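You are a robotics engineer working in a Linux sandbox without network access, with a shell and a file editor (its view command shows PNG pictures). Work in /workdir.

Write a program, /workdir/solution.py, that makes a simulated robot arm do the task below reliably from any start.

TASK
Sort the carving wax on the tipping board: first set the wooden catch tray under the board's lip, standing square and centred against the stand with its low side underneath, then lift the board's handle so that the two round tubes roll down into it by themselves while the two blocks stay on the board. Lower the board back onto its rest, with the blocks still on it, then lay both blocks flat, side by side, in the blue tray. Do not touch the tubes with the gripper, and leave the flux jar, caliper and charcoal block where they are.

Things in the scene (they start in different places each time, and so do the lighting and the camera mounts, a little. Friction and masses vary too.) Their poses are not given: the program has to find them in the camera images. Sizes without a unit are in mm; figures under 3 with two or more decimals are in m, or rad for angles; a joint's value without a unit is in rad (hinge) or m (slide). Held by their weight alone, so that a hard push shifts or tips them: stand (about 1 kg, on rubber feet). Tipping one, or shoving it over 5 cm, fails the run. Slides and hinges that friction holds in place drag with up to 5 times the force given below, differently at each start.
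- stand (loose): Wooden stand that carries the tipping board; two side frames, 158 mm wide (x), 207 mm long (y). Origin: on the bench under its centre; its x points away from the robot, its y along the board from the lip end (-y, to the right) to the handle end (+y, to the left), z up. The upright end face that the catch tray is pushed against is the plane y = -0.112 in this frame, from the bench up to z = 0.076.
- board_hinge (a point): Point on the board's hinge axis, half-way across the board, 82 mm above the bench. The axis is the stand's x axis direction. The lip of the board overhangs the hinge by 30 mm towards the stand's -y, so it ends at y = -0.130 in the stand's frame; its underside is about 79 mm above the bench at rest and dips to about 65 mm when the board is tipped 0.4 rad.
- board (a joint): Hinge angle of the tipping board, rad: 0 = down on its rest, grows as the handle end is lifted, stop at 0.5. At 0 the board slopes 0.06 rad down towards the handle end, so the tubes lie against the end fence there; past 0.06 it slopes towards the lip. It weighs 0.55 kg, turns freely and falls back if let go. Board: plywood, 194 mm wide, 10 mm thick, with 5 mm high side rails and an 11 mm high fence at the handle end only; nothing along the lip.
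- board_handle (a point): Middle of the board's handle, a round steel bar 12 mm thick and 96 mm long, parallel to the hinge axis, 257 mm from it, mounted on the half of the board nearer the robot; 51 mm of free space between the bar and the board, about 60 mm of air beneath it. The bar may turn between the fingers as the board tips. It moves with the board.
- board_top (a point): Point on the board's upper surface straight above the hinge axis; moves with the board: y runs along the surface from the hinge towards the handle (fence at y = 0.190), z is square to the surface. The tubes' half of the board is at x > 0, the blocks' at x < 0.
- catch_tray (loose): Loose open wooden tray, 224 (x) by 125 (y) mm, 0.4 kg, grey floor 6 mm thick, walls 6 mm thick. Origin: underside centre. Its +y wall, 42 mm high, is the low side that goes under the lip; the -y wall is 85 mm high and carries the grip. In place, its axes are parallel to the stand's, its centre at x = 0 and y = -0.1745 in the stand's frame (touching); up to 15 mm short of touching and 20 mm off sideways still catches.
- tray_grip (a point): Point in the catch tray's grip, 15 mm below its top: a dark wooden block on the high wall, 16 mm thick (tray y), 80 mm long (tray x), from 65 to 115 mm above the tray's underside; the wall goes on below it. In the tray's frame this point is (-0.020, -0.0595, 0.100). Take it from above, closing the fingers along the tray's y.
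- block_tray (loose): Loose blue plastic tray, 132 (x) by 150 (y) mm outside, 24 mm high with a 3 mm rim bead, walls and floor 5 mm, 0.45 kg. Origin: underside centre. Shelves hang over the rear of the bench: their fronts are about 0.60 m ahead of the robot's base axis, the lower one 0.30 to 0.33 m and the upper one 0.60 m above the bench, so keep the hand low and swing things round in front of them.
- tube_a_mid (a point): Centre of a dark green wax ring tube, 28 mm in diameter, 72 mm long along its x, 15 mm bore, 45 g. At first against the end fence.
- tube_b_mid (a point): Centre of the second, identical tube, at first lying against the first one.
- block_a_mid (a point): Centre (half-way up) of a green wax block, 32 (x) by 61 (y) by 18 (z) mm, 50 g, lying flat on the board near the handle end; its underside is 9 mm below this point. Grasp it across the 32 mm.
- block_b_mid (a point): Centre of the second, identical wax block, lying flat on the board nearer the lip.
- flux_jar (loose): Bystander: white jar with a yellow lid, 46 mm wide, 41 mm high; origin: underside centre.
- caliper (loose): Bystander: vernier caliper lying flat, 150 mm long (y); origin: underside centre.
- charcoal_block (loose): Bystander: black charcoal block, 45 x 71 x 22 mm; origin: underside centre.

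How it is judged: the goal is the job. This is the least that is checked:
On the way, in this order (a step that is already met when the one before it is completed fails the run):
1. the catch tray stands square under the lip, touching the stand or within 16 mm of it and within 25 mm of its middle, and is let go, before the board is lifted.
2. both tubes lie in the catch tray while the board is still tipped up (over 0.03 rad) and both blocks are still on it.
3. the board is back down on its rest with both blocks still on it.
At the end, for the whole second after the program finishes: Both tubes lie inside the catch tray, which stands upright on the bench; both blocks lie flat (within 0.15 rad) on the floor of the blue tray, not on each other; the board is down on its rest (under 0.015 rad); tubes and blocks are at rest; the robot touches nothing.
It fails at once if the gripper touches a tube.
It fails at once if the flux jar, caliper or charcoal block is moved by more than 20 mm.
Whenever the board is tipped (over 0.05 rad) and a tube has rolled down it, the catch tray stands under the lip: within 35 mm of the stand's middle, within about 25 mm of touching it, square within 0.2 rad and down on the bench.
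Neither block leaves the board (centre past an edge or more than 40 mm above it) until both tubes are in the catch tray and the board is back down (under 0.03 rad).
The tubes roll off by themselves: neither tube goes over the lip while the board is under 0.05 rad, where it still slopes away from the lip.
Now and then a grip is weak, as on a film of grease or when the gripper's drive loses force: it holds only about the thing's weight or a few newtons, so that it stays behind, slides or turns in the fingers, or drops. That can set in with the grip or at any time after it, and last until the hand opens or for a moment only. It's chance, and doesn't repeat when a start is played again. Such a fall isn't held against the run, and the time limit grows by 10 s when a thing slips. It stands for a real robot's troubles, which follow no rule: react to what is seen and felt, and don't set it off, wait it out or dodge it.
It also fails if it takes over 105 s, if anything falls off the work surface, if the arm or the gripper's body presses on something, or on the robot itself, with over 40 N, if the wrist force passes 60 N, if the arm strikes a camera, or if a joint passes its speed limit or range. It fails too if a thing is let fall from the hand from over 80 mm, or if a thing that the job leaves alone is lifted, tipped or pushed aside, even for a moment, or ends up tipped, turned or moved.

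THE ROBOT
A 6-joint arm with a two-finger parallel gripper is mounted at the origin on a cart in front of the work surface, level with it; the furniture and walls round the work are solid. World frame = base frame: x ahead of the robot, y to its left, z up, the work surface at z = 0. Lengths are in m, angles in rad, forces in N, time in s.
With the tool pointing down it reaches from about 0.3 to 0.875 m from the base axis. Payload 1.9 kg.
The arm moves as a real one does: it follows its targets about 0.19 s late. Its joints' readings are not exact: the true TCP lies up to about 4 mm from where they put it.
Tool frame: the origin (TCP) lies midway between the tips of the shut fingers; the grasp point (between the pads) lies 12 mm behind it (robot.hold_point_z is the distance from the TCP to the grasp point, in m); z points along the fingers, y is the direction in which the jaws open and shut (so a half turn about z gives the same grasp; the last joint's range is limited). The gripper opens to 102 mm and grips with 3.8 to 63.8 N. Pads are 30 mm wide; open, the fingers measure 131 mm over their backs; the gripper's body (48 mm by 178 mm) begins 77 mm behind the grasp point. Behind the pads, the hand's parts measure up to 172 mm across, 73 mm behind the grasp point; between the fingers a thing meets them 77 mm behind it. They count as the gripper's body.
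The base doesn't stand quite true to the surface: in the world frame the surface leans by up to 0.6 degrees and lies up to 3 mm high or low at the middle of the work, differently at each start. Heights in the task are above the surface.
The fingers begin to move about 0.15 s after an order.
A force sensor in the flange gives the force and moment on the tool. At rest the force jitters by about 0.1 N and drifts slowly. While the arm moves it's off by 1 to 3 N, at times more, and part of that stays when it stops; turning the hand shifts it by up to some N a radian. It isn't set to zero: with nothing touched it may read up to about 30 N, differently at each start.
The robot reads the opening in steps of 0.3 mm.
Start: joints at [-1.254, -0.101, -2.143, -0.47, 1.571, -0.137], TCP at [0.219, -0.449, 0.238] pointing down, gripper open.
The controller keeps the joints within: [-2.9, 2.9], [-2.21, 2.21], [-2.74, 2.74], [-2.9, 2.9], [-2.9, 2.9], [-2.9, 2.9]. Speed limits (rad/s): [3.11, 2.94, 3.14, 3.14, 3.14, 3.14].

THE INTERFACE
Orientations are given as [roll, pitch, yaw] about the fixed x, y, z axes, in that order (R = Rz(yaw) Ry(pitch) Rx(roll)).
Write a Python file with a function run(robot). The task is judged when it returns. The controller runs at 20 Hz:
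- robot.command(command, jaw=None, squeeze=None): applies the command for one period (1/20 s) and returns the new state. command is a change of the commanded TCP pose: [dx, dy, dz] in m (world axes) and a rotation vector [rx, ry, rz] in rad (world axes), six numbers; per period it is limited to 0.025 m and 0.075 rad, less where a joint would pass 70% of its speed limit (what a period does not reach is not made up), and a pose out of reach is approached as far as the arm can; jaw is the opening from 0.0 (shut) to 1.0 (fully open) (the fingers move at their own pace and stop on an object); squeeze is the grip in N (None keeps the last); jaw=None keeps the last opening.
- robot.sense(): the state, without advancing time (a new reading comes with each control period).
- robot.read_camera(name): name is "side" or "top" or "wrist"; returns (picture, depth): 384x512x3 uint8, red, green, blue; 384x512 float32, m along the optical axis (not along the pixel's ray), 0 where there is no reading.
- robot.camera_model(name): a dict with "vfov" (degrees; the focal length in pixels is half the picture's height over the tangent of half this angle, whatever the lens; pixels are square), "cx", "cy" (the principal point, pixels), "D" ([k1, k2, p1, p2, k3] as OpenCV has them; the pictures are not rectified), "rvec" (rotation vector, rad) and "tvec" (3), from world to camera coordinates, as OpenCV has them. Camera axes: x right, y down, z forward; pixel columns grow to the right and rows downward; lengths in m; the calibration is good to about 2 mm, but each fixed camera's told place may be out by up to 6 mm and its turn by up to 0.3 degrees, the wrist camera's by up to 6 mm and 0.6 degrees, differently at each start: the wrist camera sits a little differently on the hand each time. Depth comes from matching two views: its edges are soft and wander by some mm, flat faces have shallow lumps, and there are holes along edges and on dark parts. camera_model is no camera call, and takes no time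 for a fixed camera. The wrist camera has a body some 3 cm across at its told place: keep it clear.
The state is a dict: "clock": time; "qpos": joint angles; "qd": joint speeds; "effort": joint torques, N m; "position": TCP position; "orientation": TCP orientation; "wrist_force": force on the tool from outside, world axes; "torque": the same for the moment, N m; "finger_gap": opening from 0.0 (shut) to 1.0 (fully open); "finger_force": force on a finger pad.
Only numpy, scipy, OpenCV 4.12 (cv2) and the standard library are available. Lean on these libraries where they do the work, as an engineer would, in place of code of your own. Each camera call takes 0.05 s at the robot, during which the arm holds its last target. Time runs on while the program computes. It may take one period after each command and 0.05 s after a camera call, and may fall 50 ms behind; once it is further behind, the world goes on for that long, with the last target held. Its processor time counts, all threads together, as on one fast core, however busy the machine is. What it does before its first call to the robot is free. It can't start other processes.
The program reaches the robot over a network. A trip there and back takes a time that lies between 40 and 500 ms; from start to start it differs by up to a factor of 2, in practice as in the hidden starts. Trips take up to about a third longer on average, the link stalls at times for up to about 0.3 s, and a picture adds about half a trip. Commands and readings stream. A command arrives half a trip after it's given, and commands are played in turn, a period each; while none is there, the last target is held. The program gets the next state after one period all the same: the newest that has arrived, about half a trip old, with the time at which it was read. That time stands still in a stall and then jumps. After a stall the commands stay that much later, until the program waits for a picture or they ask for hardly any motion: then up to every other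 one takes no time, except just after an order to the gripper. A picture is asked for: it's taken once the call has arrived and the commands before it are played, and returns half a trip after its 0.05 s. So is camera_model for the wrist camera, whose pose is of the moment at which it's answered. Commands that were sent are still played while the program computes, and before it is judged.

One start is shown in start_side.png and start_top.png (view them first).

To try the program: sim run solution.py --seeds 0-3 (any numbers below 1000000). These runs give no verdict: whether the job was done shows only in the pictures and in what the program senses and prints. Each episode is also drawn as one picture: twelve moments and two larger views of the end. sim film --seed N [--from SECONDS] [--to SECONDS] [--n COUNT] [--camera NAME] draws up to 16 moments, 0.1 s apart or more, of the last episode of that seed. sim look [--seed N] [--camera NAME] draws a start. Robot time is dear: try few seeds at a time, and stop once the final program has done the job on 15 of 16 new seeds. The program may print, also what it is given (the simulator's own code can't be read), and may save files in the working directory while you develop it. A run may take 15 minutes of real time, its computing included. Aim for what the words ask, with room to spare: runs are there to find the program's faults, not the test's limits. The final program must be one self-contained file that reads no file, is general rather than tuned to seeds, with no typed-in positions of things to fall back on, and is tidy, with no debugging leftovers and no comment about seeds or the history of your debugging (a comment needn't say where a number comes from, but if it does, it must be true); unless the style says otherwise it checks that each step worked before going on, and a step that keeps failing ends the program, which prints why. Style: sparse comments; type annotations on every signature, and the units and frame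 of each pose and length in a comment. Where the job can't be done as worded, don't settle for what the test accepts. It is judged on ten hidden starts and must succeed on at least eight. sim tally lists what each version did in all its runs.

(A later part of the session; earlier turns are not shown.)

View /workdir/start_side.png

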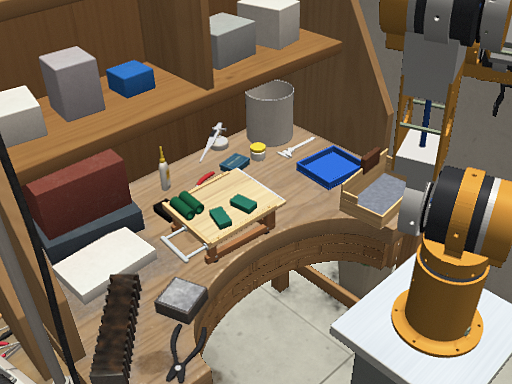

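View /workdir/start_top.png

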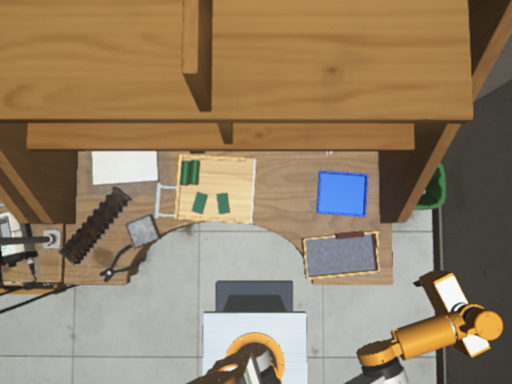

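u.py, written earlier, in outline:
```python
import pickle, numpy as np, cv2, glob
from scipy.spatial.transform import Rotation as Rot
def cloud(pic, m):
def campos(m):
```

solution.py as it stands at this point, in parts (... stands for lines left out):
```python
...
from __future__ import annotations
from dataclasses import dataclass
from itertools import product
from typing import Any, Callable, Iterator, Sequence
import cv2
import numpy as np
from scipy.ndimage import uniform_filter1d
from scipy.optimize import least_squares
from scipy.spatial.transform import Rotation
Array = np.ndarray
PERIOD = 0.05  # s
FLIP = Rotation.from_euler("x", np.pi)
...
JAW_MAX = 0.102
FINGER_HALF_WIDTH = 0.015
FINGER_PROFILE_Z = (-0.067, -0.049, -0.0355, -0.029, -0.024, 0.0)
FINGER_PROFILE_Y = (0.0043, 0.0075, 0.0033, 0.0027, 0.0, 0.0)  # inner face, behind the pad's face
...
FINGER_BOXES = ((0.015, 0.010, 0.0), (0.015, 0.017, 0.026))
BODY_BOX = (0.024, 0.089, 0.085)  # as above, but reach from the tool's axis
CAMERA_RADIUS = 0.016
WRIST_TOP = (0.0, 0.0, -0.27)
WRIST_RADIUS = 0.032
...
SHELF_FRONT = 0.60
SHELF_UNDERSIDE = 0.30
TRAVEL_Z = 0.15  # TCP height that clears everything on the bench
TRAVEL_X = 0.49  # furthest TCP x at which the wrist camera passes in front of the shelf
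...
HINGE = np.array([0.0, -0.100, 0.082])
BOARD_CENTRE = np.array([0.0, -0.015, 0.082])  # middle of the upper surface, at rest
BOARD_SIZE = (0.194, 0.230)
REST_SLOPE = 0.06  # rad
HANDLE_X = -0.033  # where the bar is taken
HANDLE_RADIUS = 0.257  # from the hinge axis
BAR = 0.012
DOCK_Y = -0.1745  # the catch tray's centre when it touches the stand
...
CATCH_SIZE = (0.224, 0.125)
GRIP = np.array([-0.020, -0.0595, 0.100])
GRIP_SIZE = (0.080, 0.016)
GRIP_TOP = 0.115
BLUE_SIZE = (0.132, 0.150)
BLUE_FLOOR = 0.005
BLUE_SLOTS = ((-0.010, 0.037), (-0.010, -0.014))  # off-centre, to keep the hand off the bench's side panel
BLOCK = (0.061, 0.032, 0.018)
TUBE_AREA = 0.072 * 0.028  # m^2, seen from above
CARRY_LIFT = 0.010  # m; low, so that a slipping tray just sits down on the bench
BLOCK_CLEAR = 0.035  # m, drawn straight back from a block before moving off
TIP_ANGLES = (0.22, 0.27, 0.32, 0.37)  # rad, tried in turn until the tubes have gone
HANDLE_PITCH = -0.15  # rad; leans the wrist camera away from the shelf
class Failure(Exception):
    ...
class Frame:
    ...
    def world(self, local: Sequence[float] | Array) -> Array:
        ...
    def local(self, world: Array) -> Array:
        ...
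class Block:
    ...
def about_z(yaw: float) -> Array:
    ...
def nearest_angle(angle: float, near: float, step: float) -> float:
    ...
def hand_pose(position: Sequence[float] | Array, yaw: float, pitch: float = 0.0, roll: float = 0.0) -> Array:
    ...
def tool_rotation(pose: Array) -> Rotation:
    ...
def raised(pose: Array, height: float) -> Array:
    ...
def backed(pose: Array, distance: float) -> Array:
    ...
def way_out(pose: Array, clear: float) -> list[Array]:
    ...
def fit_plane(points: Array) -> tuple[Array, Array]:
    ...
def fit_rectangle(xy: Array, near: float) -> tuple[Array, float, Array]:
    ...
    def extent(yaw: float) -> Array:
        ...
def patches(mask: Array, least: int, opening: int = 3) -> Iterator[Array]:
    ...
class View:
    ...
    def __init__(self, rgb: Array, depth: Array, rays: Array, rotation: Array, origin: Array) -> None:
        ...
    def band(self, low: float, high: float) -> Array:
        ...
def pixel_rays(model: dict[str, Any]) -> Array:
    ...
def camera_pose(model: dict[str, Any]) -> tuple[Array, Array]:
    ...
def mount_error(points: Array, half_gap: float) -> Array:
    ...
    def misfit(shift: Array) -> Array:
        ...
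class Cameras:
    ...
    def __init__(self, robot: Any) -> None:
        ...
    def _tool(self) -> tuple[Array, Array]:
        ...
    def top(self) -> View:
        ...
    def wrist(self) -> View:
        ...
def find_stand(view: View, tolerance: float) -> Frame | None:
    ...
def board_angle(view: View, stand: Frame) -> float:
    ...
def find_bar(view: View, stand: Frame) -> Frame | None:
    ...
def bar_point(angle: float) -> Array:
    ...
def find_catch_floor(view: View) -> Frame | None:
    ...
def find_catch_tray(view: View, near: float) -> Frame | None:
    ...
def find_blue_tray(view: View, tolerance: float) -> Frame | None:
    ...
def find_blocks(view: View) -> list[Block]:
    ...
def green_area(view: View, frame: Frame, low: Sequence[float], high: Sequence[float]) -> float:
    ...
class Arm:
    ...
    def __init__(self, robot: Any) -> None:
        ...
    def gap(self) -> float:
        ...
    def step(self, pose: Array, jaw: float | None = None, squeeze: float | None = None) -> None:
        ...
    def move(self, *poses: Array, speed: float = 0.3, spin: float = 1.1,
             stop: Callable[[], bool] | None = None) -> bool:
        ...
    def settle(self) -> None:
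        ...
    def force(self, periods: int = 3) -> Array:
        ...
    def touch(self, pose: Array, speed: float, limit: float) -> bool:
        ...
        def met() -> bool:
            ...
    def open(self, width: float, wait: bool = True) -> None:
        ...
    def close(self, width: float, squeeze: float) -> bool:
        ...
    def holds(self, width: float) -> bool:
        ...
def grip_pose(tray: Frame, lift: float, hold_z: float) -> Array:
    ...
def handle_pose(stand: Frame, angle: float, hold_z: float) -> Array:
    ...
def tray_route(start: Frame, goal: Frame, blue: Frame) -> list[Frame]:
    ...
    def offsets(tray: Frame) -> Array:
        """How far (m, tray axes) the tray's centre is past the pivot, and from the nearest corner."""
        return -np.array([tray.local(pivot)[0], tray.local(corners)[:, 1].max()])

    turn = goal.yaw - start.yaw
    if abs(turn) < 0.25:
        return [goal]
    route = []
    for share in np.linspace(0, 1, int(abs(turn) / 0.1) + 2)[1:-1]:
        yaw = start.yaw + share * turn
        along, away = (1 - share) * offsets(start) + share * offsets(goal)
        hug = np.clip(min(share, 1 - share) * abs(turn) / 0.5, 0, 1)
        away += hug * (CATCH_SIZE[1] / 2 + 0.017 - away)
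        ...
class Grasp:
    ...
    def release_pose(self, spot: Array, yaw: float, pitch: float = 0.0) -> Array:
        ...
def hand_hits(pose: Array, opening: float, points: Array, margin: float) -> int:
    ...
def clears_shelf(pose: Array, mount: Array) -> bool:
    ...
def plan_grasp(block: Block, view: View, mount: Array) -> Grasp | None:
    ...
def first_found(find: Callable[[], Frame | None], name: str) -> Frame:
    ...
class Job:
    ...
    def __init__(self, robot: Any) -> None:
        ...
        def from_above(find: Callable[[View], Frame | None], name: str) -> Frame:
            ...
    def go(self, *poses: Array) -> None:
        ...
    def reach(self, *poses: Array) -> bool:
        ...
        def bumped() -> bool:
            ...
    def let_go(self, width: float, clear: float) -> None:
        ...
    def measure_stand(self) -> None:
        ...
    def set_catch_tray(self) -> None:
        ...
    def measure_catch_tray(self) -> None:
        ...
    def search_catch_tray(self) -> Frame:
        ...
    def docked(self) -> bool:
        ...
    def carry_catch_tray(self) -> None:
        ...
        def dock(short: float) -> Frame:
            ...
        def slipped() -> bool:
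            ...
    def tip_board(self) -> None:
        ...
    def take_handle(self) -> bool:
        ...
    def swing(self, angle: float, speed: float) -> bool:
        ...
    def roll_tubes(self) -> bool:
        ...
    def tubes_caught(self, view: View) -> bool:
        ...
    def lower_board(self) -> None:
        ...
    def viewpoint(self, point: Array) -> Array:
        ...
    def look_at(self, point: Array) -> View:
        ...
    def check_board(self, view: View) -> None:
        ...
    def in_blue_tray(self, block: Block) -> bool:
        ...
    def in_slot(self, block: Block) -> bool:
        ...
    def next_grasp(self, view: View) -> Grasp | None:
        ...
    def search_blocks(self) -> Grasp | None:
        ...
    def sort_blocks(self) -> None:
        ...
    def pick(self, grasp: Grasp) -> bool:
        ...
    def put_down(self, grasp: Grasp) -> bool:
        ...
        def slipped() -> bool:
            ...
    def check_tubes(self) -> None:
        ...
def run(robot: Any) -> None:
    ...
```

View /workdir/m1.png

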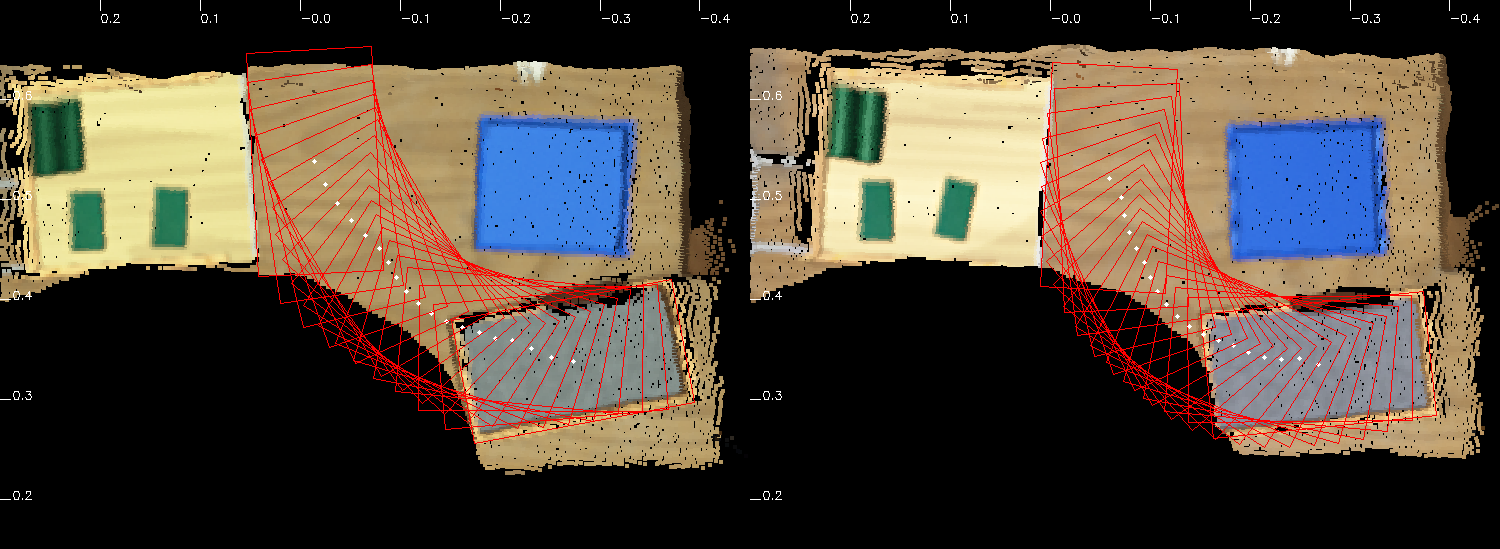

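```bash
cd /workdir; sed -i 's|CATCH_SIZE\[1\] / 2 + 0.017|CATCH_SIZE[1] / 2 + 0.014|' solution.py; python3 mkdev.py; sim run dev.py --seeds 1
```

```text
seed 1: ran (78.54 s, 0.12 s of it while the program computed)
  peaks (forces smoothed over 0.04 s; joint_speed as a share of its limit): {'wrist_N': 16.52, 'joint_speed': 0.59}
  printed:
    0.9 __init__ 
    4.6 measure_stand 
    catch tray: -220 mm off centre, 258 mm short, 1.69 rad askew
    15.8 touch True
    17.1 touch True
    18.6 carry_catch_tray 
    catch tray: 0 mm off centre, 1 mm short, 0.00 rad askew
    25.3 take_handle True
    28.1 roll_tubes True
    31.2 touch True
    32.8 lower_board 
    38.9 pick False
    a block slipped
    45.6 pick False
    a block slipped
    51.3 pick True
    57.6 touch True
    59.1 put_down True
    67.2 pick True
    73.8 touch True
    75.5 put_down True
    done: tubes in the catch tray, board down, blocks in the blue tray
    Frame(origin=array([0.532 , 0.1727, 0.0014]), yaw=0.08163686324977507) Frame(origin=array([ 0.5197, -0.2599,  0.0009]), yaw=-0.033330262747212076) [ 0.0762  0.0218 -0.1684]
    d/r_1799217643_17267.pkl
seed 1 drawn, picture: /workdir/pics/film_3_1.png
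1 run
```

View /workdir/pics/film_3_1.png

```bash
cd /workdir; cat > lg.py <<'E'
from u import *
import sys
np.set_printoptions(precision=1,suppress=True,linewidth=220,floatmode='fixed')
L,S,M,F=pickle.load(open(sorted(glob.glob('d/r_*'+sys.argv[1]+'*'))[-1],'rb'))
if len(sys.argv)==2:
    last=None
    for a,s,j,n in L:
        if n!=last: print('%.2f'%s['clock'],n)
        last=n
    w=[]
    for n,p,s in S:
        im=p[0][...,::-1].copy();cv2.putText(im,'%.1f'%s['clock'],(5,20),0,.7,(0,0,255),2);w.append(im)
    while len(w)%4:w.append(w[0]*0)
    cv2.imwrite('m1.png',cv2.resize(np.vstack([np.hstack(w[i:i+4]) for i in range(0,len(w),4)]),None,fx=.8,fy=.8,interpolation=cv2.INTER_AREA))
else:
    for a,s,j,n in L[::int(sys.argv[4]) if len(sys.argv)>4 else 1]:
        if float(sys.argv[2])<s['clock']<float(sys.argv[3]): print('%.2f'%s['clock'],a[:3]*1e3,(s['position']-a[:3])*1e3,s['wrist_force'],s['torque']*100,'g%.1f f%.1f'%(s['finger_gap']*102,s['finger_force']),j or '',n[:22])
E
python3 lg.py 17267 | cut -c1-50 | paste - - -; python3 lg.py 17267 35.5 39 2;  python3 lg.py 17267 42.5 45.6 2
```

View /workdir/m1.png

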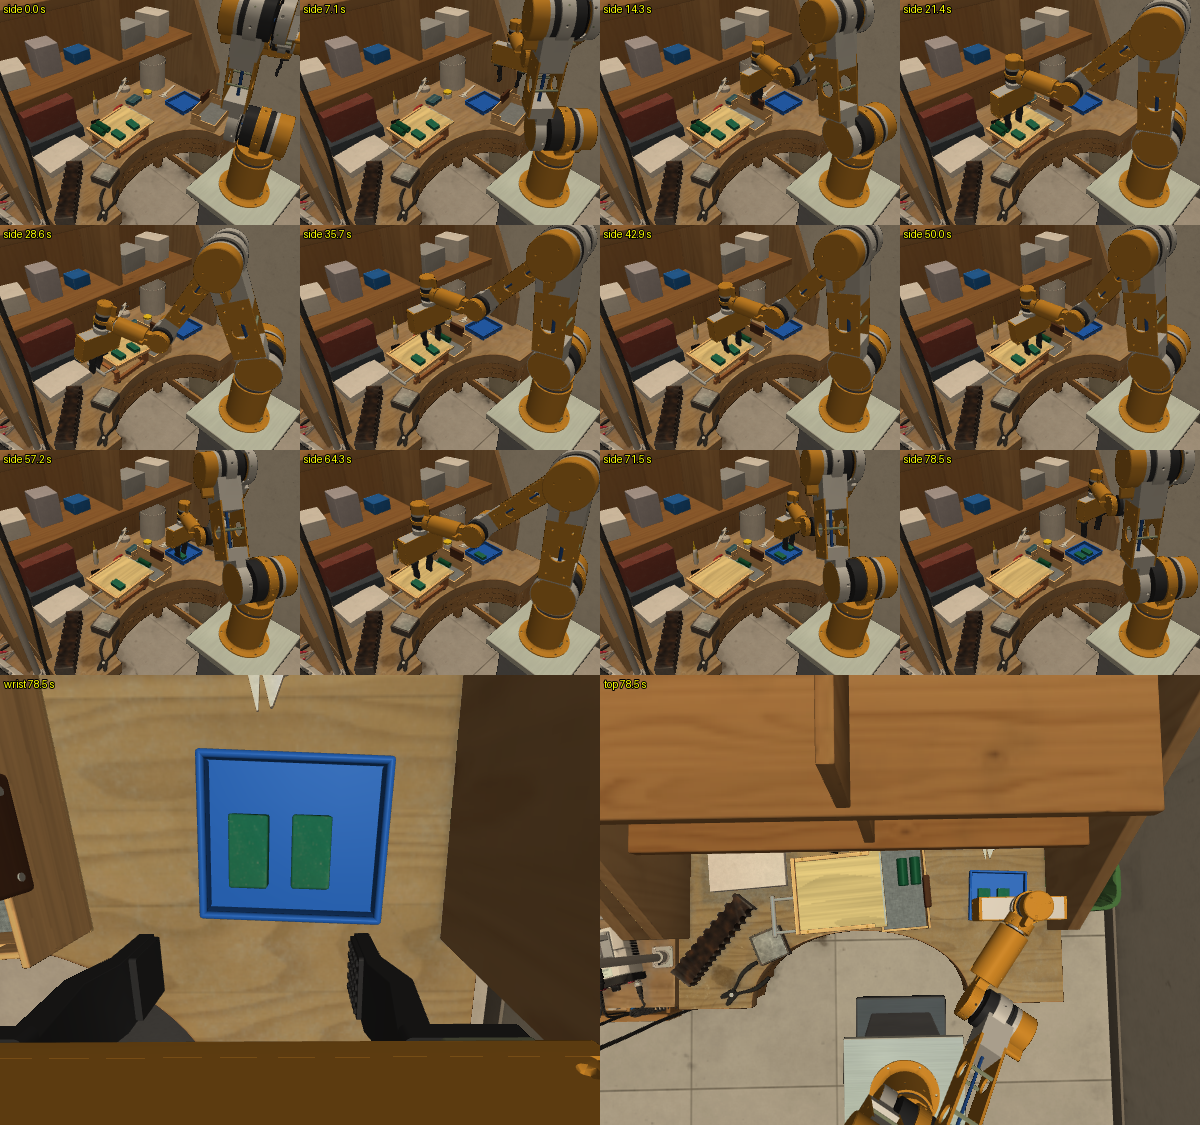

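```text
0.93 move<go<measure_stand<w	3.55 settle<go<measure_stand<w	4.65 open<measure_catch_tray<set_catch_tray<_run
4.70 move<go<measure_catch_tray<set_catch_tray	6.53 settle<go<measure_catch_tray<set_catch_tray	7.53 open<carry_catch_tray<w<set_catch_tray
7.58 force<reach<carry_catch_tray<w	7.67 move<reach<carry_catch_tray<w	8.78 settle<reach<carry_catch_tray<w
9.23 close<carry_catch_tray<w<set_catch_tray	9.93 move<carry_catch_tray<w<set_catch_tray	13.98 settle<carry_catch_tray<w<set_catch_tray
14.38 force<touch<w<carry_catch_tray	14.53 move<touch<w<carry_catch_tray	15.88 force<touch<w<carry_catch_tray
16.02 move<touch<w<carry_catch_tray	16.93 touch<w<carry_catch_tray<w	16.98 move<touch<w<carry_catch_tray
17.18 open<let_go<carry_catch_tray<w	17.70 move<let_go<carry_catch_tray<w	18.68 open<measure_catch_tray<set_catch_tray<_run
18.71 move<go<measure_catch_tray<set_catch_tray	19.12 settle<go<measure_catch_tray<set_catch_tray	19.94 open<take_handle<w<tip_board
19.99 move<go<take_handle<w	21.59 settle<go<take_handle<w	22.74 force<reach<take_handle<w
22.84 move<reach<take_handle<w	24.24 settle<reach<take_handle<w	24.70 close<take_handle<w<tip_board
25.33 move<swing<roll_tubes<w	26.60 force<roll_tubes<w<tip_board	28.09 move<swing<lower_board<w
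29.04 settle<lower_board<w<tip_board	29.50 force<touch<w<lower_board	29.65 move<touch<w<lower_board
30.95 touch<w<lower_board<w	31.10 move<touch<w<lower_board	31.30 open<lower_board<w<tip_board
31.85 move<lower_board<w<tip_board	32.80 open<look_at<sort_blocks<_run	32.85 move<go<look_at<sort_blocks
33.65 settle<go<look_at<sort_blocks	34.49 open<pick<w<sort_blocks	34.53 force<reach<pick<w
34.65 move<reach<pick<w	36.34 settle<reach<pick<w	36.81 close<pick<w<sort_blocks
37.46 move<pick<w<sort_blocks	38.08 open<pick<w<sort_blocks	38.75 move<pick<w<sort_blocks
38.92 open<let_go<sort_blocks<_run	39.19 move<let_go<sort_blocks<_run	39.55 force<sort_blocks<_run<run
39.83 open<look_at<sort_blocks<_run	39.85 move<go<look_at<sort_blocks	40.40 settle<go<look_at<sort_blocks
41.17 open<pick<w<sort_blocks	41.21 force<reach<pick<w	41.32 move<reach<pick<w
42.86 settle<reach<pick<w	43.42 close<pick<w<sort_blocks	43.99 move<pick<w<sort_blocks
44.67 open<pick<w<sort_blocks	45.31 move<pick<w<sort_blocks	45.65 open<let_go<sort_blocks<_run
45.77 move<let_go<sort_blocks<_run	46.12 force<sort_blocks<_run<run	46.41 open<look_at<sort_blocks<_run
46.46 move<go<look_at<sort_blocks	46.94 settle<go<look_at<sort_blocks	47.69 open<pick<w<sort_blocks
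47.77 force<reach<pick<w	47.85 move<reach<pick<w	49.31 settle<reach<pick<w
49.92 close<pick<w<sort_blocks	50.52 move<pick<w<sort_blocks	51.32 move<put_down<w<sort_blocks
53.12 settle<put_down<w<sort_blocks	54.00 move<put_down<w<sort_blocks	55.35 settle<put_down<w<sort_blocks
56.05 force<touch<w<put_down	56.19 move<touch<w<put_down	57.19 touch<w<put_down<w
57.45 move<touch<w<put_down	57.65 open<let_go<put_down<w	58.04 move<let_go<put_down<w
59.30 open<look_at<sort_blocks<_run	59.36 move<go<look_at<sort_blocks	59.73 settle<go<look_at<sort_blocks
60.62 open<look_at<sort_blocks<_run	60.67 move<go<look_at<sort_blocks	62.43 settle<go<look_at<sort_blocks
63.59 open<pick<w<sort_blocks	63.64 force<reach<pick<w	63.75 move<reach<pick<w
65.29 settle<reach<pick<w	65.75 close<pick<w<sort_blocks	66.35 move<pick<w<sort_blocks
67.20 move<put_down<w<sort_blocks	69.34 settle<put_down<w<sort_blocks	70.05 move<put_down<w<sort_blocks
71.47 settle<put_down<w<sort_blocks	72.26 force<touch<w<put_down	72.42 move<touch<w<put_down
73.41 touch<w<put_down<w	73.67 move<touch<w<put_down	73.87 open<let_go<put_down<w
74.32 move<let_go<put_down<w	75.55 open<look_at<sort_blocks<_run	75.59 move<go<look_at<sort_blocks
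76.07 settle<go<look_at<sort_blocks		
35.59 [490.6 124.9 125.1] [-6.0  7.5 21.4] [ 4.4 -9.6 -6.2] [ -2.4   5.6 -12.2] g54.0 f0.0  move<reach<pick<w
35.67 [490.6 124.7 122.1] [-3.1  3.4 18.1] [ 5.4 -9.8 -6.2] [ -0.4   5.2 -11.4] g54.0 f0.0  move<reach<pick<w
35.80 [490.6 124.4 116.1] [-1.1  0.7 15.3] [ 5.1 -8.9 -6.5] [  1.9   5.5 -11.2] g54.0 f0.0  move<reach<pick<w
35.89 [490.6 124.1 110.1] [-0.4  0.7 17.6] [ 4.1 -9.5 -6.4] [  4.2   7.6 -13.0] g54.0 f0.0  move<reach<pick<w
36.00 [490.6 123.8 104.1] [ 0.8  1.1 21.6] [ 4.1 -9.5 -5.9] [  5.0   7.2 -12.2] g54.0 f0.0  move<reach<pick<w
36.09 [490.6 123.4  98.1] [ 1.0  1.2 23.9] [ 4.2 -9.1 -7.2] [  5.0   8.1 -11.4] g54.0 f0.0  move<reach<pick<w
36.17 [490.6 123.1  92.4] [ 0.5  1.3 24.4] [ 4.2 -9.5 -6.5] [  4.7   6.5 -10.9] g54.0 f0.0  move<reach<pick<w
36.30 [490.6 123.0  90.1] [ 0.0  1.2 18.7] [ 4.5 -9.3 -6.7] [  5.1   7.1 -11.6] g54.0 f0.0  move<reach<pick<w
36.38 [490.6 123.0  90.1] [ 0.0  0.9 13.6] [  5.4 -10.1  -5.6] [  4.7   6.3 -11.5] g54.0 f0.0  settle<reach<pick<w
36.51 [490.6 123.0  90.1] [-0.1  0.2  6.4] [ 4.7 -9.6 -6.8] [  5.4   7.8 -11.6] g54.0 f0.0  settle<reach<pick<w
36.60 [490.6 123.0  90.1] [-0.3 -0.3  2.5] [ 4.4 -9.6 -6.5] [  4.3   6.4 -11.1] g54.0 f0.0  settle<reach<pick<w
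36.68 [490.6 123.0  90.1] [-0.2 -0.4  1.2] [ 4.5 -9.5 -6.1] [  4.0   6.4 -12.1] g54.0 f0.0  settle<reach<pick<w
36.76 [490.6 123.0  90.1] [ 0.1 -0.4  1.2] [ 4.6 -9.6 -6.4] [  4.8   7.0 -11.6] g54.0 f0.0  settle<reach<pick<w
36.89 [490.6 123.0  90.1] [ 0.4 -0.4  1.5] [ 4.4 -9.6 -6.4] [  5.3   7.2 -12.6] g54.0 f0.0  close<pick<w<sort_bloc
37.00 [490.6 123.0  90.1] [ 0.4 -0.4  1.2] [ 4.5 -9.8 -6.4] [  4.4   7.7 -12.5] g54.0 f0.0  close<pick<w<sort_bloc
37.10 [490.6 123.0  90.1] [ 0.2 -0.4  1.0] [ 4.8 -9.5 -6.1] [  4.8   6.5 -12.0] g54.0 f0.0  close<pick<w<sort_bloc
37.19 [490.6 123.0  90.1] [ 0.2 -0.4  0.9] [ 4.7 -9.3 -6.4] [  4.9   6.7 -11.6] g37.5 f0.0  close<pick<w<sort_bloc
37.30 [490.6 123.0  90.1] [ 0.2 -0.5  0.9] [ 4.0 -9.7 -5.6] [  0.2  16.1 -12.8] g31.9 f20.0  close<pick<w<sort_bloc
37.40 [490.6 123.0  90.1] [ 0.3 -0.5  0.9] [ 4.8 -9.8 -5.5] [ -3.0  13.0 -12.3] g31.9 f11.2  close<pick<w<sort_bloc
37.50 [490.6 123.1  92.7] [ 0.2 -0.6 -1.7] [ 5.0 -9.5 -6.1] [ -1.2   4.5 -11.6] g31.9 f4.1  move<pick<w<sort_block
37.59 [490.6 123.5  98.7] [ 0.2 -1.0 -7.8] [ 4.9 -9.4 -6.2] [ -1.0   5.5 -12.2] g31.9 f4.0  move<pick<w<sort_block
37.68 [490.5 124.0 108.0] [  0.3  -1.5 -17.1] [ 5.1 -9.7 -6.4] [ -0.8   5.3 -11.8] g31.9 f4.0  move<pick<w<sort_block
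37.81 [490.3 124.5 119.8] [ -0.4  -2.1 -28.3] [ 5.0 -9.0 -7.1] [  6.0   6.1 -12.0] g31.9 f4.0  move<pick<w<sort_block
37.91 [490.2 124.8 131.6] [ -0.8  -2.5 -36.0] [ 4.9 -8.7 -7.5] [  6.3   9.3 -10.4] g31.9 f4.0  move<pick<w<sort_block
38.00 [490.0 124.9 141.0] [  0.1  -2.5 -37.6] [ 4.5 -9.7 -8.1] [ -3.0   7.4 -12.2] g31.1 f2.7  move<pick<w<sort_block
38.08 [490.0 124.9 144.6] [  0.6  -1.7 -32.0] [ 3.5 -9.1 -8.8] [  4.9   8.1 -12.3] g5.7 f0.0 0.5294117647058824 open<pick<w<sort_block
38.20 [490.0 124.9 144.6] [  0.7  -0.4 -18.5] [ 6.1 -8.7 -8.4] [  4.3   9.4 -12.2] g0.5 f0.0  open<pick<w<sort_block
38.29 [490.0 124.9 144.6] [ 0.9 -0.2 -8.6] [  5.6 -10.5  -7.4] [  2.4  10.0 -12.6] g0.5 f0.0  open<pick<w<sort_block
38.40 [490.0 124.9 144.6] [ 1.3 -0.5 -0.9] [ 4.6 -9.8 -6.7] [  1.0   8.7 -12.9] g2.6 f0.0  open<pick<w<sort_block
38.48 [490.0 124.9 144.6] [ 0.8 -0.6  0.3] [ 5.0 -9.4 -6.7] [  0.7   7.8 -10.8] g19.0 f0.0  open<pick<w<sort_block
38.60 [490.0 124.9 144.6] [-0.1 -0.6 -0.4] [ 4.8 -9.1 -7.2] [  0.7   8.1 -11.2] g49.1 f0.0  open<pick<w<sort_block
38.67 [490.0 124.9 144.6] [-0.3 -0.5 -0.4] [ 5.2 -9.1 -7.0] [  1.8   7.0 -11.3] g53.0 f0.0  open<pick<w<sort_block
38.77 [490.0 124.9 146.1] [-0.2 -0.4 -1.7] [ 5.1 -9.1 -6.3] [  0.6   7.1 -11.1] g53.7 f0.0  move<pick<w<sort_block
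38.90 [490.0 124.9 147.7] [-0.0 -0.4 -2.8] [ 4.7 -9.4 -7.4] [  0.9   7.7 -11.4] g54.0 f0.0  move<pick<w<sort_block
38.92 [490.0 124.9 149.2] [ 0.0 -0.4 -4.3] [ 4.8 -9.3 -7.1] [  1.3   7.9 -11.9] g54.0 f0.0  move<pick<w<sort_block
38.92 [490.0 124.9 150.0] [ 0.0 -0.4 -5.0] [ 4.8 -9.3 -7.1] [  1.3   7.9 -11.9] g54.0 f0.0 0.5294117647058824 open<let_go<sort_block
42.58 [488.5 123.0 101.0] [ 0.9  1.6 23.9] [ 4.8 -8.5 -5.7] [  6.3   5.9 -11.8] g54.0 f0.0  move<reach<pick<w
42.67 [488.5 122.6  95.0] [ 0.9  1.6 25.8] [ 4.5 -8.6 -5.9] [  6.6   7.6 -10.9] g54.0 f0.0  move<reach<pick<w
42.77 [488.5 122.3  90.7] [ 0.4  1.7 23.9] [ 4.7 -9.7 -6.7] [  5.8   7.4 -12.3] g54.0 f0.0  move<reach<pick<w
42.86 [488.5 122.2  90.0] [ 0.1  1.5 18.6] [ 4.1 -9.2 -7.0] [  6.6   8.2 -10.9] g54.0 f0.0  settle<reach<pick<w
42.96 [488.5 122.2  90.0] [ 0.1  0.9 12.6] [ 5.0 -9.5 -6.7] [  6.6   6.3 -11.1] g54.0 f0.0  settle<reach<pick<w
43.06 [488.5 122.2  90.0] [-0.0  0.2  6.8] [ 4.4 -9.8 -6.7] [  5.7   5.9 -11.8] g54.0 f0.0  settle<reach<pick<w
43.15 [488.5 122.2  90.0] [-0.3 -0.2  2.7] [ 3.9 -8.8 -6.5] [  6.3   6.9 -12.1] g54.0 f0.0  settle<reach<pick<w
43.27 [488.5 122.2  90.0] [-0.1 -0.4  1.1] [ 4.6 -8.8 -6.6] [  6.0   7.1 -11.1] g54.0 f0.0  settle<reach<pick<w
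43.35 [488.5 122.2  90.0] [ 0.3 -0.4  1.3] [ 4.5 -9.1 -6.5] [  6.2   6.7 -11.4] g54.0 f0.0  settle<reach<pick<w
43.47 [488.5 122.2  90.0] [ 0.5 -0.4  1.4] [ 4.7 -9.0 -6.7] [  5.5   7.3 -11.4] g54.0 f0.0  close<pick<w<sort_bloc
43.57 [488.5 122.2  90.0] [ 0.3 -0.4  1.2] [ 4.7 -9.2 -6.9] [  6.6   8.1 -11.4] g54.0 f0.0  close<pick<w<sort_bloc
43.66 [488.5 122.2  90.0] [ 0.3 -0.4  1.0] [ 4.9 -9.2 -6.9] [  5.8   7.6 -11.7] g54.0 f0.0  close<pick<w<sort_bloc
43.77 [488.5 122.2  90.0] [ 0.2 -0.5  0.9] [ 5.0 -9.2 -6.9] [  6.2   7.4 -11.8] g41.9 f0.0  close<pick<w<sort_bloc
43.87 [488.5 122.2  90.0] [ 0.2 -0.5  0.9] [ 4.8 -9.2 -6.2] [  6.3  14.3 -12.1] g31.9 f19.9  close<pick<w<sort_bloc
43.96 [488.5 122.2  90.0] [ 0.2 -0.5  0.8] [ 4.6 -9.1 -5.8] [  5.9  16.5 -11.6] g31.9 f19.9  close<pick<w<sort_bloc
44.04 [488.5 122.4  92.6] [ 0.2 -0.6 -1.7] [ 4.8 -8.7 -6.3] [ 11.8   6.9 -11.7] g31.9 f4.4  move<pick<w<sort_block
44.15 [488.5 122.8  98.5] [ 0.2 -1.0 -7.7] [ 5.3 -8.7 -6.6] [ 12.4   5.1 -11.4] g31.9 f3.6  move<pick<w<sort_block
44.25 [488.5 123.4 107.9] [  0.2  -1.7 -17.1] [ 5.4 -8.9 -6.6] [ 12.9   4.8 -11.4] g31.9 f3.6  move<pick<w<sort_block
44.37 [488.5 124.0 119.9] [ -0.7  -2.4 -28.7] [ 4.9 -9.1 -7.4] [  7.2   6.7 -10.9] g31.9 f3.6  move<pick<w<sort_block
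44.47 [488.6 124.4 131.9] [ -1.3  -2.9 -36.9] [ 5.2 -8.6 -7.6] [  8.7   7.8 -11.2] g31.9 f3.6  move<pick<w<sort_block
44.57 [488.6 124.6 141.4] [ -0.5  -2.8 -38.0] [ 5.6 -9.1 -7.6] [ 21.2   5.8 -10.9] g31.1 f0.6  move<pick<w<sort_block
44.67 [488.6 124.6 144.8] [  0.2  -1.6 -30.3] [ 4.2 -9.3 -7.9] [  6.9   8.2 -11.8] g4.4 f0.0 0.5294117647058824 open<pick<w<sort_block
44.77 [488.6 124.6 144.8] [  0.4  -0.4 -18.6] [ 5.0 -8.9 -7.8] [  6.6   8.2 -11.6] g0.5 f0.0  open<pick<w<sort_block
44.87 [488.6 124.6 144.8] [ 0.8 -0.1 -7.8] [  5.7 -10.4  -7.3] [  2.6   8.3 -12.9] g0.5 f0.0  open<pick<w<sort_block
44.95 [488.6 124.6 144.8] [ 1.2 -0.5 -1.7] [ 5.1 -9.9 -7.0] [ -0.7   6.7 -12.2] g0.8 f0.0  open<pick<w<sort_block
45.06 [488.6 124.6 144.8] [ 0.7 -0.7  0.2] [ 4.7 -9.5 -7.3] [  1.4   8.5 -12.5] g23.7 f0.0  open<pick<w<sort_block
45.17 [488.6 124.6 144.8] [-0.1 -0.6 -0.4] [ 4.9 -9.3 -6.8] [  0.4   7.7 -12.2] g49.1 f0.0  open<pick<w<sort_block
45.27 [488.6 124.6 144.8] [-0.3 -0.5 -0.4] [ 4.6 -9.4 -6.9] [  0.6   8.1 -12.4] g53.5 f0.0  open<pick<w<sort_block
45.34 [488.6 124.6 146.3] [-0.2 -0.4 -1.6] [ 5.0 -9.5 -6.6] [  0.6   7.9 -11.9] g54.0 f0.0  move<pick<w<sort_block
45.47 [488.6 124.6 147.8] [-0.0 -0.4 -2.6] [ 5.1 -9.2 -6.7] [  0.6   7.7 -12.2] g54.0 f0.0  move<pick<w<sort_block
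45.57 [488.6 124.6 149.3] [-0.0 -0.4 -3.9] [ 5.2 -9.7 -7.3] [  0.9   7.5 -12.7] g54.0 f0.0  move<pick<w<sort_block
```

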